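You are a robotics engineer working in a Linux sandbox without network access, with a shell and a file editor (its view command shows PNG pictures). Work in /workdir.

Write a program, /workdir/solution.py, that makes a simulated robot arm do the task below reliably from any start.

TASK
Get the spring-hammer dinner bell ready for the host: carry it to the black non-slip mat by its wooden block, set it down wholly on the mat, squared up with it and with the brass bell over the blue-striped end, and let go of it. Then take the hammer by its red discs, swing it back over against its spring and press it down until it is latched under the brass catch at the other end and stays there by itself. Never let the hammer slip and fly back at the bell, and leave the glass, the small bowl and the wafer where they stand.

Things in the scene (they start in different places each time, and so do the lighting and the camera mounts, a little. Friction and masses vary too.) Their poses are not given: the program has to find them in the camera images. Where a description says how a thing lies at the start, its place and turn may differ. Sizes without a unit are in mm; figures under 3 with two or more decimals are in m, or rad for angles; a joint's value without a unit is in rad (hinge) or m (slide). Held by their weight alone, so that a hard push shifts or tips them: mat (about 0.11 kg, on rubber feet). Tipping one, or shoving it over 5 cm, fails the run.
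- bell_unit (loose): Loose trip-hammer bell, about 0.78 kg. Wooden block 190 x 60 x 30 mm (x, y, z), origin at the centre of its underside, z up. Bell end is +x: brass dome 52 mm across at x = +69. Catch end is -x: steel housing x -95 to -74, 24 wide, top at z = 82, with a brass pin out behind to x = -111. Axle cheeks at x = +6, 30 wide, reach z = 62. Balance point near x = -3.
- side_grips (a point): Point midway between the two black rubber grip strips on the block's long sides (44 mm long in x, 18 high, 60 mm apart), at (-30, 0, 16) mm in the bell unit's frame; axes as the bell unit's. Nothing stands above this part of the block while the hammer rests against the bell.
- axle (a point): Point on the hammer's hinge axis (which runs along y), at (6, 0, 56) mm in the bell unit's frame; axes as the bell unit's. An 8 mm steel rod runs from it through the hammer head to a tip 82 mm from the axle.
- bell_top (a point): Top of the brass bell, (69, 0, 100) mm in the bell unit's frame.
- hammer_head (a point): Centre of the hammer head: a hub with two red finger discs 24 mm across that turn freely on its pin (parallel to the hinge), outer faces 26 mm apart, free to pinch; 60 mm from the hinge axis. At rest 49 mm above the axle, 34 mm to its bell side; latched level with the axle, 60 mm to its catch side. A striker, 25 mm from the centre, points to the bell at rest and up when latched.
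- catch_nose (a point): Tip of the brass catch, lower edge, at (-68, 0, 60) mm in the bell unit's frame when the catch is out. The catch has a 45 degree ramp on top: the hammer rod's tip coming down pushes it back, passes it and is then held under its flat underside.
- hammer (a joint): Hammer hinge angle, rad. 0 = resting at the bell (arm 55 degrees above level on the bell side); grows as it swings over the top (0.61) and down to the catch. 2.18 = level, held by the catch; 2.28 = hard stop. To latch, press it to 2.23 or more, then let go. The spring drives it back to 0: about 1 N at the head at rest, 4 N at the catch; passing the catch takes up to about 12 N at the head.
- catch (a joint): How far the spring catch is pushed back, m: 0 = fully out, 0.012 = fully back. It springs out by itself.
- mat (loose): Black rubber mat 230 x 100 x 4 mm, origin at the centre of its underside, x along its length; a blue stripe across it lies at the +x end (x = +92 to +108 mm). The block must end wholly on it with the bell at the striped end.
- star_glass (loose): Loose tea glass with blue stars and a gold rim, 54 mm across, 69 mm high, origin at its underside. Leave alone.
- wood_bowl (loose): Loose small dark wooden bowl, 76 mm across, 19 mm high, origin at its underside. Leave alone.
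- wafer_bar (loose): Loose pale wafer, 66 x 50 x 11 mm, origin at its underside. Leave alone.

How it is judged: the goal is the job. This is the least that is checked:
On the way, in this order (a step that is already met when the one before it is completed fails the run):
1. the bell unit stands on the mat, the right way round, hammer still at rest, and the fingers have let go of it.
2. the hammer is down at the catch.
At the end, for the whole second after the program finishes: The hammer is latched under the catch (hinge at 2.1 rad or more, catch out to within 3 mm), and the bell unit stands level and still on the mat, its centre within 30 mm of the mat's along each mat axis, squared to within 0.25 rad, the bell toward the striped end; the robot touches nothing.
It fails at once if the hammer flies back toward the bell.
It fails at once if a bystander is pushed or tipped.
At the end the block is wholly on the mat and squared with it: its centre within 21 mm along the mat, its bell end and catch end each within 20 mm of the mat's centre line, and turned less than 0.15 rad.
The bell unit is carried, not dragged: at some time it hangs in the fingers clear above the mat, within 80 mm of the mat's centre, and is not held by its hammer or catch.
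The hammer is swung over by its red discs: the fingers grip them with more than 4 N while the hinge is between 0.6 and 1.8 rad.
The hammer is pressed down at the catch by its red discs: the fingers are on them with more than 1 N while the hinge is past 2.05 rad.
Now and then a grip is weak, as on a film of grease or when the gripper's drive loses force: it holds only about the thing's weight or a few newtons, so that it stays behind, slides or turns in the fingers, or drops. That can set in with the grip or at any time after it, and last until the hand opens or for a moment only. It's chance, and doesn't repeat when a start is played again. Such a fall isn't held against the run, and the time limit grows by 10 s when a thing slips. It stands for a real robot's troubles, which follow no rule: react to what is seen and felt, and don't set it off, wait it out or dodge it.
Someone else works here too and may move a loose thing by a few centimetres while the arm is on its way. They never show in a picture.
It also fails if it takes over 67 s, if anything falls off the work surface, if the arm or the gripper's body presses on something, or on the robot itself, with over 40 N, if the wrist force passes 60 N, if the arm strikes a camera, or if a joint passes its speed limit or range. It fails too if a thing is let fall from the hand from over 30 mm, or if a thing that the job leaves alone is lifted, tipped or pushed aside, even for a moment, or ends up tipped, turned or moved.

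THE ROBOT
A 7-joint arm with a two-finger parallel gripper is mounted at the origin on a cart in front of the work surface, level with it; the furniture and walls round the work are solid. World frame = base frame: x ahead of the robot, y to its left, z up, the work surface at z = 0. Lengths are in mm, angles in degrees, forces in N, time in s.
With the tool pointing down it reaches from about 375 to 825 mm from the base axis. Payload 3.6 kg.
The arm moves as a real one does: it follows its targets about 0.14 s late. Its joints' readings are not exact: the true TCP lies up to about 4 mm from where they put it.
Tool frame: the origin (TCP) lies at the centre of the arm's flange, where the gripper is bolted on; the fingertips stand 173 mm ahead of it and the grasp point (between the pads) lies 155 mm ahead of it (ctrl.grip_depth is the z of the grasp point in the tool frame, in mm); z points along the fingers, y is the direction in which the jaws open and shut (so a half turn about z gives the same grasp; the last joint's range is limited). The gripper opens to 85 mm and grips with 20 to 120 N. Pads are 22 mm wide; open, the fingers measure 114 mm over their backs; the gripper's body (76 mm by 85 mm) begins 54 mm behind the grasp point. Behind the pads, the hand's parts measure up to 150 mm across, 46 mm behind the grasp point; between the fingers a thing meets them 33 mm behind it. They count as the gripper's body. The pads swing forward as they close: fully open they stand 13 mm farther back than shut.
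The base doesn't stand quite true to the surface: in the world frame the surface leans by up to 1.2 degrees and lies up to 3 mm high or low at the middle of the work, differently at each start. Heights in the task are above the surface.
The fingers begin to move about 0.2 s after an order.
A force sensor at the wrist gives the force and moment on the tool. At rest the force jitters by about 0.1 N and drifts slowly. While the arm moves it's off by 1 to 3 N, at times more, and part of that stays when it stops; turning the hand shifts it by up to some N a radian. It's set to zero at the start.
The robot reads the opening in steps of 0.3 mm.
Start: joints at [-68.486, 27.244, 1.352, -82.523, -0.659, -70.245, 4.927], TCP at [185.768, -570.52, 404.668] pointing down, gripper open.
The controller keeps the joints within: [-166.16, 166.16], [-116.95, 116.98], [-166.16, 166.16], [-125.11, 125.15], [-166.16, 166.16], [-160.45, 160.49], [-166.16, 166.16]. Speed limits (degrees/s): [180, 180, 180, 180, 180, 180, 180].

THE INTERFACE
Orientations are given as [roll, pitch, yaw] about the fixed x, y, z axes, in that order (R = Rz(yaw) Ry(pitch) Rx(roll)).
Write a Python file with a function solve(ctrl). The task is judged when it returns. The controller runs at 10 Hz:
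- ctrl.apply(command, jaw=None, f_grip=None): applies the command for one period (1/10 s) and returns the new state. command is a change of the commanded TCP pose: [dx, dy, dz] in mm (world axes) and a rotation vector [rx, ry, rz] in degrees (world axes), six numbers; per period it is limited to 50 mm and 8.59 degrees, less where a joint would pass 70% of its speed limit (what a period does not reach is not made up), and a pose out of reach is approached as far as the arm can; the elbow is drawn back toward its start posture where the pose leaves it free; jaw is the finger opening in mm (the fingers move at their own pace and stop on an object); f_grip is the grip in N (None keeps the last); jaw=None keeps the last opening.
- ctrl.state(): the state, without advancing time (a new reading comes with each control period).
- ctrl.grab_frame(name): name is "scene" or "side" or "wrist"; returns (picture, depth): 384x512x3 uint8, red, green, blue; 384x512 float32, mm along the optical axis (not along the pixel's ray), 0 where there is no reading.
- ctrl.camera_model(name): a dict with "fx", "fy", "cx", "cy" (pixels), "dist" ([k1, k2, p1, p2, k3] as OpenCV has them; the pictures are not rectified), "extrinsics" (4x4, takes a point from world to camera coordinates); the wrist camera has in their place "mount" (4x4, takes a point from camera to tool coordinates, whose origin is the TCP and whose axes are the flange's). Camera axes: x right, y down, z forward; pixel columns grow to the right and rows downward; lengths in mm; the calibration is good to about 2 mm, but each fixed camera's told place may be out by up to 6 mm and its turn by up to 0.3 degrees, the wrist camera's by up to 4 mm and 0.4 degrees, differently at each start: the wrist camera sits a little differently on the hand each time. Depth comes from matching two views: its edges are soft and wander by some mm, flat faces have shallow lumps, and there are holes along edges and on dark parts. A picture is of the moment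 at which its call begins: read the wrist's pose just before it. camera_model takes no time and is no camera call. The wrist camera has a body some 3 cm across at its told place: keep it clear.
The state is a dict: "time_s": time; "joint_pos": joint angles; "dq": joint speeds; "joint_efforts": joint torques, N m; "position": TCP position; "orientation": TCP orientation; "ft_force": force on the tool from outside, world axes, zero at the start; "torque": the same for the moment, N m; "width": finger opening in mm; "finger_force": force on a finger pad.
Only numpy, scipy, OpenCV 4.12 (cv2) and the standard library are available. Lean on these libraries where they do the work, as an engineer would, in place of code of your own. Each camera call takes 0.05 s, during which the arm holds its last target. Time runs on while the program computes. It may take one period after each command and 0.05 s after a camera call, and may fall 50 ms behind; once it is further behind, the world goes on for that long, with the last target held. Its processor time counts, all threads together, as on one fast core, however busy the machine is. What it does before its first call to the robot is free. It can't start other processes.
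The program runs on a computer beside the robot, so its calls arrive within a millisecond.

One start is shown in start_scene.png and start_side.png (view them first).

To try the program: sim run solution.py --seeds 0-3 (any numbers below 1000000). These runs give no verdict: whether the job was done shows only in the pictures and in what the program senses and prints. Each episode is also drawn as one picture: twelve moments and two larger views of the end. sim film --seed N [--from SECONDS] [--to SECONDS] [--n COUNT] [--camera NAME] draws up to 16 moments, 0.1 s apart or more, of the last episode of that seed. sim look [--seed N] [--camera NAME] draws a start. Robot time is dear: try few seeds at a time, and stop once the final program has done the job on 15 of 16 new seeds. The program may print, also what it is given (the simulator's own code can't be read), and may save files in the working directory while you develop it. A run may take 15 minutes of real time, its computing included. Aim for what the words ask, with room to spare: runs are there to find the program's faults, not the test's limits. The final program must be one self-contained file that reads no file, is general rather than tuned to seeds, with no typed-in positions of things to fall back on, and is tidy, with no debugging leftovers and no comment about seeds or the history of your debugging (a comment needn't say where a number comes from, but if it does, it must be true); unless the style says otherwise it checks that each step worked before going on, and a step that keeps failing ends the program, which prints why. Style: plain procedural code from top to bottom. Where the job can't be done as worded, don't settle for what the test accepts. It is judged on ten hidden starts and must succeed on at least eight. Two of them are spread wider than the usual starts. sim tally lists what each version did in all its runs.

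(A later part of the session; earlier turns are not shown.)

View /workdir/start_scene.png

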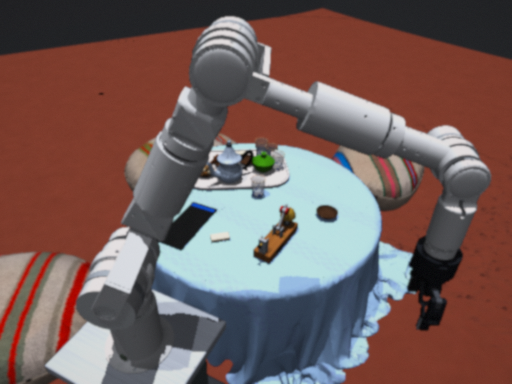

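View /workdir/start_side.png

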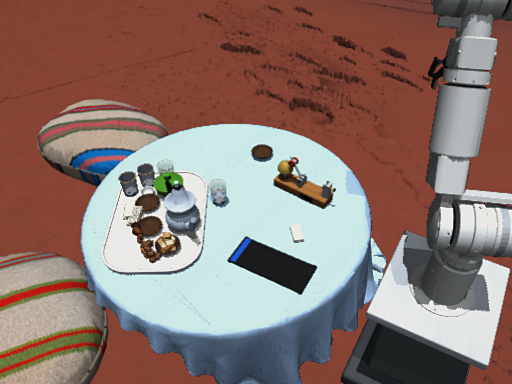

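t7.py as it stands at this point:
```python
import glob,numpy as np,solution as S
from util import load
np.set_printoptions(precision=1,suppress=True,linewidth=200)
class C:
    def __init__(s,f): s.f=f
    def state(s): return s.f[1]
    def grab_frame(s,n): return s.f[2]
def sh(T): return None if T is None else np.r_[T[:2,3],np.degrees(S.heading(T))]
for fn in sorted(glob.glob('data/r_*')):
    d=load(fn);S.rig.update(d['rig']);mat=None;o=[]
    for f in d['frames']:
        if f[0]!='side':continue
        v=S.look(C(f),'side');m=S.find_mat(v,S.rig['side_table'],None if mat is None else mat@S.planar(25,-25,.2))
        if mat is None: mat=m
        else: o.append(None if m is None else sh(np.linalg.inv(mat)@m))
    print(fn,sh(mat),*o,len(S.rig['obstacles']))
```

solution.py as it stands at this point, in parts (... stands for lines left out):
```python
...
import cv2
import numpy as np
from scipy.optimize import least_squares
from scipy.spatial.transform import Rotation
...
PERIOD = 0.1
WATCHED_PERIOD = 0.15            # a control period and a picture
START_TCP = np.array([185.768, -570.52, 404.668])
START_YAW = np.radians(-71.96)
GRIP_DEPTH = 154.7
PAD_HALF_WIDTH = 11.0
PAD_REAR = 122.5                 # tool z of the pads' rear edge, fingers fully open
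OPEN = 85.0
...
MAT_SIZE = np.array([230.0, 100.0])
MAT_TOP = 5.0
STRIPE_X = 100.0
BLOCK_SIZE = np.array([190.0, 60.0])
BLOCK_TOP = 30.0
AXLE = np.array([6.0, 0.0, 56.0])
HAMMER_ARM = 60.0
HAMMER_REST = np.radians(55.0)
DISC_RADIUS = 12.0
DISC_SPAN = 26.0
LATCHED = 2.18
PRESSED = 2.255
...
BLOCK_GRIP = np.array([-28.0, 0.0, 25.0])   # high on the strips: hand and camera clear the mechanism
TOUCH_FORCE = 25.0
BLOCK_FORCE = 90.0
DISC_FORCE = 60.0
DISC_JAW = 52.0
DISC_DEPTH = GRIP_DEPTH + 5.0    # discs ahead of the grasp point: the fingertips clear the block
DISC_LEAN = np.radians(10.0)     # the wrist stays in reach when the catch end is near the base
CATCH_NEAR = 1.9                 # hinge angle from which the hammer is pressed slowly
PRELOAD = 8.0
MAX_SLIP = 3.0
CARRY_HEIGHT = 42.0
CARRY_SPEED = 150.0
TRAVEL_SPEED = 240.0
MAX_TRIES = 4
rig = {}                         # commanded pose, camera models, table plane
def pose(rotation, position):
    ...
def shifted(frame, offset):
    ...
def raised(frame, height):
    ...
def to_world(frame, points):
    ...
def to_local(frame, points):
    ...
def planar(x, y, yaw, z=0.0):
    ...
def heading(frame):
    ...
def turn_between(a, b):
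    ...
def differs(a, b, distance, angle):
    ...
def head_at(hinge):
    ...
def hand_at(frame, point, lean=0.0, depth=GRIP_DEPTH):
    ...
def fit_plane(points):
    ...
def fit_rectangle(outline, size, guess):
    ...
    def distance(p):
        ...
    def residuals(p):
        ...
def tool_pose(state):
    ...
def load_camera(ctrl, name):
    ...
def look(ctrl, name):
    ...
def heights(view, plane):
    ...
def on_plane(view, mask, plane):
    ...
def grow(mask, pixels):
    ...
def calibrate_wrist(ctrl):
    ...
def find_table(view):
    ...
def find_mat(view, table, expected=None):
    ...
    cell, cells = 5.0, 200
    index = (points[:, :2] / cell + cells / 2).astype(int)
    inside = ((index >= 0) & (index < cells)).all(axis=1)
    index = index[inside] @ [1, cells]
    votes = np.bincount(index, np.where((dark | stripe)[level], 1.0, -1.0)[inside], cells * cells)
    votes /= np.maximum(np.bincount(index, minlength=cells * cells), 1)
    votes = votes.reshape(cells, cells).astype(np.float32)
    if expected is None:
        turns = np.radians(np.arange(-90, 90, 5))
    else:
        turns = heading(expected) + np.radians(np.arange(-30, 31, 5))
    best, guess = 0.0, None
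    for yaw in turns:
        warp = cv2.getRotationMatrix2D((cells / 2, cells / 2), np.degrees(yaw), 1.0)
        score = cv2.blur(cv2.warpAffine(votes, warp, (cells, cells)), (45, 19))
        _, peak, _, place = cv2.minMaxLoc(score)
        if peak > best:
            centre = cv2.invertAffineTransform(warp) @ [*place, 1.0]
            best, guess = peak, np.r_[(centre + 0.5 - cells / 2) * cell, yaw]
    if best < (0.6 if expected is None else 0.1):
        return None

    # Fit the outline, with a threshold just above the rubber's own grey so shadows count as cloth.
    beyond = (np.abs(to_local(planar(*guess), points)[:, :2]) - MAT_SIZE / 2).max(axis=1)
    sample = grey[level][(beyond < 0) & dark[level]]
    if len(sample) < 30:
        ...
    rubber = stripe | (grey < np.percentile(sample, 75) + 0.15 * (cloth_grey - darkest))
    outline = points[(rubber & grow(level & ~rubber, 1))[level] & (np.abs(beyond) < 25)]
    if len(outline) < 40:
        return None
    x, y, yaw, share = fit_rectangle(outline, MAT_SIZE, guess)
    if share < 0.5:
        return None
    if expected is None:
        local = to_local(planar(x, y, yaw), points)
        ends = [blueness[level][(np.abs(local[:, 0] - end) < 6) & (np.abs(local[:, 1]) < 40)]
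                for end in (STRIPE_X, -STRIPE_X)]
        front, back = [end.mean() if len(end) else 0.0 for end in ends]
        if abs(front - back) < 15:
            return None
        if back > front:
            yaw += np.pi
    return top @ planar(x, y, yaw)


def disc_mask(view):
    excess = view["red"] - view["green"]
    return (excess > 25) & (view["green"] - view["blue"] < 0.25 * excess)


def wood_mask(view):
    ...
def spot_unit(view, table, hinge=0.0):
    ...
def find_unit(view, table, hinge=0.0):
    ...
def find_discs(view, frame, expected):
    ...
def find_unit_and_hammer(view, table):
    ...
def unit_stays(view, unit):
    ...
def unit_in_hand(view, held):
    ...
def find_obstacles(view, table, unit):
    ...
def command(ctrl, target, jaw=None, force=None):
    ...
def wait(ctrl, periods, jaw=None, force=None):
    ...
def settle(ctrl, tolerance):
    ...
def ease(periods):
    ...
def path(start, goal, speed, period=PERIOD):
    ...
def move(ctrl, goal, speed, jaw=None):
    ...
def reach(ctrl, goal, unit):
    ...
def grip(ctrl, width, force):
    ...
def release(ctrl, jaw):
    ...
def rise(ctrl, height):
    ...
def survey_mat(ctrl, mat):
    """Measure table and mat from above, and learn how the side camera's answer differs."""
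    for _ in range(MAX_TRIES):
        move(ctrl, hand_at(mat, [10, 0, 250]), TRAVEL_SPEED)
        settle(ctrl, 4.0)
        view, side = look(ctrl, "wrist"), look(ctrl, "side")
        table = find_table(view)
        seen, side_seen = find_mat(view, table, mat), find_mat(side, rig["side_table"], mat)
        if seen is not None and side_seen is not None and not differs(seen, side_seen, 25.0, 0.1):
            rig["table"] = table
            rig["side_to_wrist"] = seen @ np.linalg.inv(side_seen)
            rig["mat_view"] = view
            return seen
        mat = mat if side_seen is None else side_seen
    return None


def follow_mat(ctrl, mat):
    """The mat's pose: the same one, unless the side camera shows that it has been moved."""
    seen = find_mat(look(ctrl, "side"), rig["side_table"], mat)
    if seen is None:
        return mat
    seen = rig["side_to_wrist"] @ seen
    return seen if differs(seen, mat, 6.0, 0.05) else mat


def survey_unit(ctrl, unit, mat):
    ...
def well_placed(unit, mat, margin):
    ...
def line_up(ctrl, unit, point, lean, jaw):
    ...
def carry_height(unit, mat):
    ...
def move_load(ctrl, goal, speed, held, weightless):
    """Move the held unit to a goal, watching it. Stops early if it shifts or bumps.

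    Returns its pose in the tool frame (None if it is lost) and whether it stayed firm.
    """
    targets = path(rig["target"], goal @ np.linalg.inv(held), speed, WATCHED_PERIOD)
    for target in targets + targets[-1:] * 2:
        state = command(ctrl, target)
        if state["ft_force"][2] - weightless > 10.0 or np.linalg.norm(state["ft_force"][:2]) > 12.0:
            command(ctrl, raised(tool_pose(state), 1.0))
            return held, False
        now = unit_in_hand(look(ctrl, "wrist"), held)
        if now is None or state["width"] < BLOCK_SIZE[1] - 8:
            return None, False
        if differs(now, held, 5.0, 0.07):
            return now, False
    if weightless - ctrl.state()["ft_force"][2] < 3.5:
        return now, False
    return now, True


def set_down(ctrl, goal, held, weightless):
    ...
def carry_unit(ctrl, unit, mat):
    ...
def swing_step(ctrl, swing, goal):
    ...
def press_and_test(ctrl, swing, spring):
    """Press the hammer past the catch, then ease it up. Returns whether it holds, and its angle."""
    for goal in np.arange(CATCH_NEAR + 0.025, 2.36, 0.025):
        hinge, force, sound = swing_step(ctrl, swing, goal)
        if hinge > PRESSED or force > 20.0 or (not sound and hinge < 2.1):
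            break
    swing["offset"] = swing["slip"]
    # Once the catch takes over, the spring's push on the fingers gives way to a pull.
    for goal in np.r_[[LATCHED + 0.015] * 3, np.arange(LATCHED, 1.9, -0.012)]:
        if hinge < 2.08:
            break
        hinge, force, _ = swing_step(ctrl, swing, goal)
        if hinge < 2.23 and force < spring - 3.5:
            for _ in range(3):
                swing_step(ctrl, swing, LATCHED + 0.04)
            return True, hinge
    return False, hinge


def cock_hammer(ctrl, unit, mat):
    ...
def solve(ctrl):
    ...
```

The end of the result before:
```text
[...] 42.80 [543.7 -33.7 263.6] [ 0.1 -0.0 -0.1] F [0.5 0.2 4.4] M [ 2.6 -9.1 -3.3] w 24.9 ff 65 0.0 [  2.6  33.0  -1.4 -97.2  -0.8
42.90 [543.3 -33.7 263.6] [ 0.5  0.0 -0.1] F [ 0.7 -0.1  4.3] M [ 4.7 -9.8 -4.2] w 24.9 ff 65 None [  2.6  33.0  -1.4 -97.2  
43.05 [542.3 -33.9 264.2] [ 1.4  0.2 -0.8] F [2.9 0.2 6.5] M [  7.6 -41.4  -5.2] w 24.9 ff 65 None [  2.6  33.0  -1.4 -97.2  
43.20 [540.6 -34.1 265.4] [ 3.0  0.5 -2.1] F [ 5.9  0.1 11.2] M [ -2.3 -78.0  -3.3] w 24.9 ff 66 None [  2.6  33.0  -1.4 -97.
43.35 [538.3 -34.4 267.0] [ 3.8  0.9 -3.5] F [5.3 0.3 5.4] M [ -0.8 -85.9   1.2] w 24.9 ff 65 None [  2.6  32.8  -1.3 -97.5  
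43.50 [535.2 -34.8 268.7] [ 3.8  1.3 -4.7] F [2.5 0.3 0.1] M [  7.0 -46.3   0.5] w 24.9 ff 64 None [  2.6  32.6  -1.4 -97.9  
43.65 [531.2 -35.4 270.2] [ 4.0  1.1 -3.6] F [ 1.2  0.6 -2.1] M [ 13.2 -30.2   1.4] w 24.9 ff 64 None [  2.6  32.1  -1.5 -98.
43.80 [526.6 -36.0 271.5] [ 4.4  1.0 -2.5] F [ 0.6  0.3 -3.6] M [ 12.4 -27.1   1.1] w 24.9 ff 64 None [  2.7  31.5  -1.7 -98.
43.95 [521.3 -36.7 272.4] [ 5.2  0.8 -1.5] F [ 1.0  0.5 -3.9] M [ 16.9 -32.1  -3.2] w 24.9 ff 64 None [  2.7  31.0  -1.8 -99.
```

```bash
cd /workdir; python3 - <<'E'
s=open('/workdir/solution.py').read()
def rep(a,b):
    global s
    assert s.count(a)==1,a
    s=s.replace(a,b)
def cut(a,b,new):
    global s
    i=s.index(a);j=s.index(b) if b else len(s);s=s[:i]+new+s[j:]
rep('''    for target in targets + targets[-1:] * 2:
        state = command(ctrl, target)
        if state["ft_force"][2] - weightless > 10.0 or np.linalg.norm(state["ft_force"][:2]) > 12.0:
''','''    push_limit = max(weightless, ctrl.state()["ft_force"][2]) + 10.0
    for target in targets + targets[-1:] * 2:
        state = command(ctrl, target)
        if state["ft_force"][2] > push_limit or np.linalg.norm(state["ft_force"][:2]) > 15.0:
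''')
rep('''    if weightless - ctrl.state()["ft_force"][2] < 3.5:
        return now, False
    return now, True
''','''    return now, weightless - ctrl.state()["ft_force"][2] > 2.5
''')
cut("    if expected is None:\n        local = to_local(planar(x, y, yaw)","    return top @ planar(x, y, yaw)\n",'''    local = to_local(planar(x, y, yaw), points)
    front, back = [stripe[level][(np.abs(local[:, :2] - [end, 0]) < [8, 40]).all(axis=1)].sum()
                   for end in (STRIPE_X, -STRIPE_X)]
    if back > 2 * front + 10:
        yaw += np.pi
''')
rep("(0.6 if expected is None else 0.1)","(0.4 if expected is None else 0.1)")
rep('''        seen, side_seen = find_mat(view, table, mat), find_mat(side, rig["side_table"], mat)
''','''        seen = find_mat(view, table, mat)
        side_seen = find_mat(side, rig["side_table"], mat if seen is None else seen)
''')
rep("differs(seen, mat, 6.0, 0.05)","differs(seen, mat, 4.0, 0.035)")
rep("np.r_[[LATCHED + 0.015] * 3, np.arange(LATCHED, 1.9, -0.012)]:","np.minimum(np.r_[[LATCHED + 0.015] * 3, np.arange(LATCHED, 1.9, -0.012)], hinge):")
rep('''    sunk = 0''','') if '    sunk = 0' in s else None
open('/workdir/debug_version.py','w').write(s)
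s=''.join(l for l in s.splitlines(True) if '# DEBUG' not in l)
open('/workdir/solution.py','w').write(s)
E
sed -i 's#/workdir/solution.py#/workdir/debug_version.py#' dev.py; python3 t7.py; sed -n '/^# -* moving/,$p' solution.py; sed -n 1,50p solution.py; python3 -m pyflakes solution.py; awk 'length>110' solution.py
```

```text
data/r_21183504.pkl [ 555.9 -302.3  -14.8] [-0.1  0.4  0.1] [0.1 0.  0. ] None [-0.1 -0.6 -0.4] 75
data/r_21194612.pkl [457.6 188.1 -12.8] [-0.  -0.1  0.1] [-1.4  0.3  0.2] [ 0.2 -0.9  0.6] [ 0.1 -0.8 -0.3] [ 0.2  0.5 -0.2] 3
data/r_21198732.pkl [460.3 -52.1 -11.2] [0.  0.3 0.1] [ 0.  -0.1 -0.2] [ 0.7  0.7 -0.1] [-0.1 -0.9 -0.6] 138
data/r_21279183.pkl [ 415.6 -103.    -0.6] [ 0.   0.1 -0. ] [ 0.1  0.1 -0.1] [ 0.2  0.  -0.1] [ 0.5 -0.1  0.1] 0
data/r_21306424.pkl [459.1 189.6  -5.9] [-0.7 -0.2  0.1] [ 0.  0. -0.] [ 0.1  0.  -0.1] [-0.1 -0.4 -0.5] 0
data/r_21355427.pkl [ 408.7 -112.7   -7. ] [ 0.   0.6 -0.5] [-0.  0. -0.] [-0.1  0.1  0.1] [ 0.  0. -0.] [ 0.1  0.1 -0. ] [-0.   0.1 -0.8] 106
data/r_21565780.pkl [ 592.4 -299.8    0.7] [ 0.  -0.2  0. ] [ 0.  -0.2  0. ] [ 0.  -0.3  0.1] [0.  1.7 0.8] [-0.5 -0.2 -0.2] [-0.6 -0.3 -0.2] [-0.2 -0.3 -0.1] [-0.6 -0.4 -0.3] [-0.3 -0.3  0. ] [-0.6 -0.2 -0.2] [-0.2 -0.3  0. ] 1005
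data/r_21621199.pkl [490.8 199.8 -18.8] [-0.   0.1 -0.2] [-0.1 -0.  -0. ] [-0.1 -0.  -0. ] [-0.6 -0.2 -0.5] [-0.6 -0.5 -0.1] [ 0.2  0.1 -0.4] 2
data/r_21645253.pkl [471.1 -50.5   6.7] [-1.5 -1.4  0.1] [0.4 0.  0.1] [ 0.6 -0.   0.1] [-1.8  1.4 -0.7] [2.4 5.7 1.3] [-2.1  1.7  0.1] 80
# ---------------------------------------------------------------- moving

def command(ctrl, target, jaw=None, force=None):
    """One control period toward a tool pose."""
    change = np.r_[target[:3, 3] - rig["target"][:3, 3], np.degrees(turn_between(rig["target"], target))]
    rig["target"] = target
    return ctrl.apply(change, jaw=jaw, f_grip=force)


def wait(ctrl, periods, jaw=None, force=None):
    """Hold still; returns the mean wrist force of the last three periods."""
    forces = [command(ctrl, rig["target"], jaw, force)["ft_force"] for _ in range(periods)]
    return np.mean(forces[-3:], axis=0)


def settle(ctrl, tolerance):
    """Wait until the arm stays near its target; a lasting shortfall is commanded again."""
    for _ in range(2):
        calm = 0
        for _ in range(12):
            state = command(ctrl, rig["target"])
            error = np.linalg.norm(state["position"] - rig["target"][:3, 3])
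            calm = calm + 1 if error < tolerance else 0
            if calm == 2:
                return True
        if error < 3.0:
            return True
        goal, rig["target"] = rig["target"], tool_pose(state)
        move(ctrl, goal, 100.0)
    return False


def ease(periods):
    """Shares of a move done after each period, starting and ending at rest."""
    return (1 - np.cos(np.pi * np.arange(1, periods + 1) / periods)) / 2


def path(start, goal, speed, period=PERIOD):
    """Eased poses along a line, kept from cutting close to the base."""
    shift, turn = goal[:3, 3] - start[:3, 3], turn_between(start, goal)
    distance = np.linalg.norm(shift)
    duration = max(distance / speed, np.linalg.norm(turn) / 0.55, np.sqrt(distance / 110.0), 0.2)
    radius = min(np.hypot(*start[:2, 3]), np.hypot(*goal[:2, 3]))
    poses = []
    for share in ease(int(np.ceil(duration / period))):
        position = start[:3, 3] + share * shift
        position[:2] *= max(1.0, radius / np.hypot(*position[:2]))
        poses.append(pose(Rotation.from_rotvec(share * turn).as_matrix() @ start[:3, :3], position))
    return poses


def move(ctrl, goal, speed, jaw=None):
    for target in path(rig["target"], goal, speed):
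        command(ctrl, target, jaw)


def reach(ctrl, goal, unit):
    """Move down into a grip; backs off and returns False if the unit moves or is bumped."""
    zero = ctrl.state()["ft_force"]
    for target in path(rig["target"], goal, 40.0, WATCHED_PERIOD) + [goal]:
        state = command(ctrl, target)
        if np.linalg.norm(state["ft_force"] - zero) > 5.0 or not unit_stays(look(ctrl, "wrist"), unit):
            command(ctrl, raised(tool_pose(state), 10.0))
            return False
    return settle(ctrl, 0.7)


def grip(ctrl, width, force):
    """Close the fingers gently, then squeeze; True if they hold something of the given width firmly."""
    zero = ctrl.state()["ft_force"][2]
    for _ in range(12):
        state = command(ctrl, rig["target"], 0.0, TOUCH_FORCE)
        if state["finger_force"] > 10.0 or state["width"] < width - 1.0:
            break
    for _ in range(4):
        # The pads swing forward as they squeeze; the hand gives way.
        give = np.clip(0.02 * (state["ft_force"][2] - zero), 0.0, 0.4)
        state = command(ctrl, raised(rig["target"], give), 0.0, force)
    return abs(state["width"] - width) < 4.0 and state["finger_force"] > 0.6 * force


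def release(ctrl, jaw):
    for _ in range(15):
        if command(ctrl, rig["target"], jaw)["width"] > jaw - 3.0:
            break


def rise(ctrl, height):
    """Go straight up until the grasp point is at the given height."""
    move(ctrl, raised(rig["target"], max(0.0, height + GRIP_DEPTH - rig["target"][2, 3])), 150.0)


# ---------------------------------------------------------------- the job

def survey_mat(ctrl, mat):
    """Measure table and mat from above, and learn how the side camera's answer differs."""
    for _ in range(MAX_TRIES):
        move(ctrl, hand_at(mat, [10, 0, 250]), TRAVEL_SPEED)
        settle(ctrl, 4.0)
        view, side = look(ctrl, "wrist"), look(ctrl, "side")
        table = find_table(view)
        seen = find_mat(view, table, mat)
        side_seen = find_mat(side, rig["side_table"], mat if seen is None else seen)
        if seen is not None and side_seen is not None and not differs(seen, side_seen, 25.0, 0.1):
            rig["table"] = table
            rig["side_to_wrist"] = seen @ np.linalg.inv(side_seen)
            rig["mat_view"] = view
            return seen
        mat = mat if side_seen is None else side_seen
    return None


def follow_mat(ctrl, mat):
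    """The mat's pose: the same one, unless the side camera shows that it has been moved."""
    seen = find_mat(look(ctrl, "side"), rig["side_table"], mat)
    if seen is None:
        return mat
    seen = rig["side_to_wrist"] @ seen
    return seen if differs(seen, mat, 4.0, 0.035) else mat


def survey_unit(ctrl, unit, mat):
    """Look from above. Returns the unit's pose (None if lost), its hinge angle and the mat's pose."""
    for _ in range(MAX_TRIES):
        move(ctrl, hand_at(planar(*unit[:2, 3], heading(unit)), [15, 0, 205]), TRAVEL_SPEED, OPEN)
        settle(ctrl, 4.0)
        view = look(ctrl, "wrist")
        seen, hinge = find_unit_and_hammer(view, rig["table"])
        if seen is not None and np.linalg.norm(seen[:2, 3] - unit[:2, 3]) < 50:
            under = np.linalg.norm(seen[:2, 3] - mat[:2, 3]) < 60
            mat_seen = find_mat(view, rig["table"], mat) if under else None
            if "obstacles" not in rig:
                rig["obstacles"] = np.vstack([find_obstacles(each, rig["table"], seen)
                                              for each in (rig["mat_view"], view)])
            return seen, hinge, follow_mat(ctrl, mat) if mat_seen is None else mat_seen
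        if seen is None:
            seen = spot_unit(view, rig["table"])
        if seen is None:
            seen = spot_unit(look(ctrl, "side"), rig["side_table"])
        unit = unit if seen is None else seen
    return None, None, mat


def well_placed(unit, mat, margin):
    """Whether the unit is level and square, its ends within the margin of where they belong."""
    relative = np.linalg.inv(mat) @ unit
    ends = to_world(relative, np.outer([0.5, -0.5], [BLOCK_SIZE[0], 0, 0]))
    return (abs(relative[0, 3]) < margin and np.abs(ends[:, 1]).max() < margin
            and abs(heading(relative)) < margin / 150 and relative[2, 2] > np.cos(0.06))


def line_up(ctrl, unit, point, lean, jaw):
    """Bring the hand to a point above the unit, looking again until the unit stays put."""
    for _ in range(MAX_TRIES):
        move(ctrl, hand_at(unit, point, lean), 150.0, jaw)
        settle(ctrl, 1.5)
        view = look(ctrl, "wrist")
        seen = find_unit(view, rig["table"])
        if seen is None:
            break
        if not differs(seen, unit, 6.0, 0.06):
            return seen, view
        unit = seen
    return None, None


def carry_height(unit, mat):
    """How high the block must hang to clear whatever stands between here and the mat."""
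    height = CARRY_HEIGHT
    points = rig["obstacles"]
    for frame in path(unit, mat, 150.0):
        local = to_local(frame, points)
        below = local[(np.abs(local[:, :2]) < [112, 45]).all(axis=1), 2]
        if len(below) > 10:
            height = max(height, below.max() + 25)
    return height


def move_load(ctrl, goal, speed, held, weightless):
    """Move the held unit to a goal, watching it. Stops early if it shifts or bumps.

    Returns its pose in the tool frame (None if it is lost) and whether it stayed firm.
    """
    targets = path(rig["target"], goal @ np.linalg.inv(held), speed, WATCHED_PERIOD)
    push_limit = max(weightless, ctrl.state()["ft_force"][2]) + 10.0
    for target in targets + targets[-1:] * 2:
        state = command(ctrl, target)
        if state["ft_force"][2] > push_limit or np.linalg.norm(state["ft_force"][:2]) > 15.0:
            command(ctrl, raised(tool_pose(state), 1.0))
            return held, False
        now = unit_in_hand(look(ctrl, "wrist"), held)
        if now is None or state["width"] < BLOCK_SIZE[1] - 8:
            return None, False
        if differs(now, held, 5.0, 0.07):
            return now, False
    return now, weightless - ctrl.state()["ft_force"][2] > 2.5


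def set_down(ctrl, goal, held, weightless):
    """Lower the unit toward the goal until the surface takes its weight. True if it does."""
    for _ in range(3):
        held, firm = move_load(ctrl, raised(goal, 7.0), 50.0, held, weightless)
        if held is None:
            return False
        if firm or ctrl.state()["ft_force"][2] > weightless - 2.0:
            break
    for _ in range(25):
        state = ctrl.state()
        if state["ft_force"][2] > weightless - 2.0:
            command(ctrl, raised(rig["target"], state["position"][2] - rig["target"][2, 3]))
            return True
        command(ctrl, raised(rig["target"], -0.7))
    return False


def carry_unit(ctrl, unit, mat):
    """Pick the unit up by its block and set it on the mat.

    Returns what went wrong (None if nothing), about where the unit is now, and the mat's pose.
    """
    home, _ = line_up(ctrl, unit, BLOCK_GRIP + [0, 0, 70], 0.0, OPEN)
    if home is None:
        return "lost sight of the bell unit", unit, mat
    if not reach(ctrl, hand_at(home, BLOCK_GRIP), home):
        return "the bell unit moved or was in the way of the fingers", home, mat
    weightless = ctrl.state()["ft_force"][2]
    closed = grip(ctrl, BLOCK_SIZE[1], BLOCK_FORCE)
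    held = unit_in_hand(look(ctrl, "wrist"), np.linalg.inv(rig["target"]) @ home)
    if not closed or held is None:
        return "the fingers did not get a firm grip on the block", home, mat

    mat = follow_mat(ctrl, mat)
    height = carry_height(home, mat)
    gripped = held
    held, firm = move_load(ctrl, raised(home, height), 60.0, held, weightless)
    lifted = firm
    for _ in range(MAX_TRIES):
        if not firm:
            break
        held, firm = move_load(ctrl, raised(mat, height - MAT_TOP), CARRY_SPEED, held, weightless)
        if firm:
            aimed, mat = mat, follow_mat(ctrl, mat)
            if mat is aimed:
                break

    # A unit that shifts in the fingers goes to the nearer of the two places known to be free.
    goal = mat
    if held is not None and not firm:
        here = (rig["target"] @ held)[:2, 3]
        if not lifted or np.linalg.norm(here - home[:2, 3]) < 0.6 * np.linalg.norm(here - mat[:2, 3]):
            goal = home
        for _ in range(MAX_TRIES):
            if held is None or np.linalg.norm((rig["target"] @ held)[:2, 3] - goal[:2, 3]) < 10:
                break
            held, _ = move_load(ctrl, raised(goal, height), CARRY_SPEED, held, weightless)
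    if held is None or not set_down(ctrl, goal, held, weightless):
        return "the bell unit slipped out of the fingers", tool_pose(ctrl.state()) @ gripped, mat
    return None if goal is mat else "the bell unit slipped in the fingers", goal, mat


def swing_step(ctrl, swing, goal):
    """Move the gripped head toward a hinge angle, yielding along the rod and sideways.

    Returns the angle reached, the force against the swing, and whether the grip is sound.
    """
    unit = swing["unit"]
    point = AXLE + (head_at(goal) - AXLE) * (1 + swing["out"] / HAMMER_ARM) + [0.0, swing["across"], 0.0]
    state = command(ctrl, hand_at(unit, point - swing["offset"], DISC_LEAN, DISC_DEPTH))
    pads = to_local(unit, to_world(tool_pose(state), np.array([0.0, 0.0, DISC_DEPTH])))
    discs = find_discs(look(ctrl, "wrist"), unit, pads + swing["slip"])
    if discs is not None:
        seat = swing.setdefault("seat", discs - pads)
        swing["slip"] = (discs - pads - seat) * [1, 0, 1]
    arm = pads + swing["slip"] - AXLE
    angle = np.pi / 2 + np.arctan2(-arm[0], arm[2])
    sin, cos = np.sin(angle), np.cos(angle)
    x, y, z = (state["ft_force"] - swing["zero"]) @ unit[:3, :3]

    # While the rod stands up it is kept pressed toward the axle: a pull would let the unit slide.
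    error = x * cos + z * sin - swing["preload"] * max(sin, 0.0) ** 2
    swing["out"] = np.clip(swing["out"] + np.clip(0.04 * error, -0.5, 0.7), -8.0, 8.0)
    swing["across"] = np.clip(swing["across"] + 0.04 * (y - np.clip(y, -1.5, 1.5)), -4.0, 4.0)
    sound = np.linalg.norm(swing["slip"]) < MAX_SLIP and state["finger_force"] > 0.6 * DISC_FORCE
    return angle - HAMMER_REST, x * sin - z * cos, sound


def press_and_test(ctrl, swing, spring):
    """Press the hammer past the catch, then ease it up. Returns whether it holds, and its angle."""
    for goal in np.arange(CATCH_NEAR + 0.025, 2.36, 0.025):
        hinge, force, sound = swing_step(ctrl, swing, goal)
        if hinge > PRESSED or force > 20.0 or (not sound and hinge < 2.1):
            break
    swing["offset"] = swing["slip"]
    # Once the catch takes over, the spring's push on the fingers gives way to a pull.
    for goal in np.minimum(np.r_[[LATCHED + 0.015] * 3, np.arange(LATCHED, 1.9, -0.012)], hinge):
        if hinge < 2.08:
            break
        hinge, force, _ = swing_step(ctrl, swing, goal)
        if hinge < 2.23 and force < spring - 3.5:
            for _ in range(3):
                swing_step(ctrl, swing, LATCHED + 0.04)
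            return True, hinge
    return False, hinge


def cock_hammer(ctrl, unit, mat):
    """Swing the hammer over by its discs and latch it. Returns what went wrong, or None."""
    head = head_at(0.0)
    unit, view = line_up(ctrl, unit, head + [0, 0, 55], DISC_LEAN, DISC_JAW)
    discs = None if unit is None else find_discs(view, unit, head)
    if discs is None or np.linalg.norm(discs - head) > 10:
        return "lost sight of the hammer"
    if not well_placed(unit, mat, 16.0):
        return "the bell unit was moved on the mat"
    unit = shifted(unit, unit[:3, :3] @ (discs - head))
    if not reach(ctrl, hand_at(unit, head, DISC_LEAN, DISC_DEPTH), unit):
        return "the hammer moved or was in the way of the fingers"
    zero = wait(ctrl, 2)
    if not grip(ctrl, DISC_SPAN, DISC_FORCE):
        return "the fingers did not get a firm grip on the discs"

    # out and across: how far the hand has yielded; slip: of the discs in the pads;
    # offset: the part of the slip that the hand's path allows for.
    swing = {"unit": unit, "zero": zero, "preload": PRELOAD, "out": 0.0, "across": 0.0,
             "slip": np.zeros(3), "offset": np.zeros(3)}
    forces = []
    for goal in CATCH_NEAR * ease(26):
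        hinge, force, sound = swing_step(ctrl, swing, goal)
        forces.append(force)
        if not sound:
            break
    else:
        latched, hinge = press_and_test(ctrl, swing, np.median(forces[-3:]))
        if latched:
            return None

    # The hammer is never let go on the way: it is walked back to the bell first.
    swing["offset"], swing["preload"] = swing["slip"], PRELOAD / 2
    for share in ease(4 + int(7 * max(hinge, 0.0))):
        swing_step(ctrl, swing, hinge * (1 - share))
    for _ in range(8):
        if swing_step(ctrl, swing, 0.0)[0] < 0.02:
            break
        swing["offset"] = swing["slip"]
    return "the hammer slipped in the fingers or the catch did not hold it"


def solve(ctrl):
    for name in ("side", "wrist"):
        load_camera(ctrl, name)
    rig["target"] = pose(Rotation.from_euler("xz", [np.pi, START_YAW]).as_matrix(), START_TCP)
    if not any(calibrate_wrist(ctrl) for _ in range(MAX_TRIES)):
        print("Stopped: the wrist camera does not show the finger pads.")
        return

    # Find both things roughly with the side camera, then exactly with the wrist camera.
    for _ in range(MAX_TRIES):
        view = look(ctrl, "side")
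        rig["side_table"] = find_table(view)
        unit, mat = spot_unit(view, rig["side_table"]), find_mat(view, rig["side_table"])
        if unit is not None and mat is not None:
            break
    else:
        print("Stopped: the side camera does not show both the bell unit and the mat.")
        return
    mat = survey_mat(ctrl, mat)
    if mat is None:
        print("Stopped: the mat could not be measured from above.")
        return

    # Look, and do the step that is due: carry the unit to the mat, or cock the hammer.
    carries = swings = 0
    trouble = None
    while True:
        unit, hinge, mat = survey_unit(ctrl, unit, mat)
        if unit is None:
            print("Stopped: no upright bell unit in sight.")
            return
        if hinge == LATCHED:
            break
        placed = carries > 0 and well_placed(unit, mat, 13.0)
        if (swings if placed else carries) == MAX_TRIES:
            print(f"Stopped after {MAX_TRIES} tries: {trouble or 'the step did not last'}.")
            return
        if placed:
            swings += 1
            trouble = cock_hammer(ctrl, unit, mat)
            release(ctrl, DISC_JAW)
        else:
            carries += 1
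            trouble, unit, mat = carry_unit(ctrl, unit, mat)
            release(ctrl, OPEN)
        if trouble:
            print(f"At {ctrl.state()['time_s']:.1f} s {trouble}.")
        rise(ctrl, 150.0)

    x, y, _ = to_local(mat, unit[:3, 3])
    turn = np.degrees(heading(np.linalg.inv(mat) @ unit))
    print("Done: the hammer is latched." if well_placed(unit, mat, 19.0)
          else "Stopped: the hammer is latched, but the unit has shifted on the mat.")
    print(f"The block is off the mat's centre by {x:.1f} mm along, {y:.1f} mm across, {turn:.1f} degrees.")
"""Carry the spring-hammer bell to its mat, then cock the hammer under the catch.

Lengths are in mm, forces in N, angles in rad. Poses are 4x4 matrices in the world frame.
"""
import cv2
import numpy as np
from scipy.optimize import least_squares
from scipy.spatial.transform import Rotation

# The robot.
PERIOD = 0.1
WATCHED_PERIOD = 0.15            # a control period and a picture
START_TCP = np.array([185.768, -570.52, 404.668])
START_YAW = np.radians(-71.96)
GRIP_DEPTH = 154.7
PAD_HALF_WIDTH = 11.0
PAD_REAR = 122.5                 # tool z of the pads' rear edge, fingers fully open
OPEN = 85.0

# The things, in their own frames.
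MAT_SIZE = np.array([230.0, 100.0])
MAT_TOP = 5.0
STRIPE_X = 100.0
BLOCK_SIZE = np.array([190.0, 60.0])
BLOCK_TOP = 30.0
AXLE = np.array([6.0, 0.0, 56.0])
HAMMER_ARM = 60.0
HAMMER_REST = np.radians(55.0)
DISC_RADIUS = 12.0
DISC_SPAN = 26.0
LATCHED = 2.18
PRESSED = 2.255

# How they are handled.
BLOCK_GRIP = np.array([-28.0, 0.0, 25.0])   # high on the strips: hand and camera clear the mechanism
TOUCH_FORCE = 25.0
BLOCK_FORCE = 90.0
DISC_FORCE = 60.0
DISC_JAW = 52.0
DISC_DEPTH = GRIP_DEPTH + 5.0    # discs ahead of the grasp point: the fingertips clear the block
DISC_LEAN = np.radians(10.0)     # the wrist stays in reach when the catch end is near the base
CATCH_NEAR = 1.9                 # hinge angle from which the hammer is pressed slowly
PRELOAD = 8.0
MAX_SLIP = 3.0
CARRY_HEIGHT = 42.0
CARRY_SPEED = 150.0
TRAVEL_SPEED = 240.0
MAX_TRIES = 4

rig = {}                         # commanded pose, camera models, table plane
```

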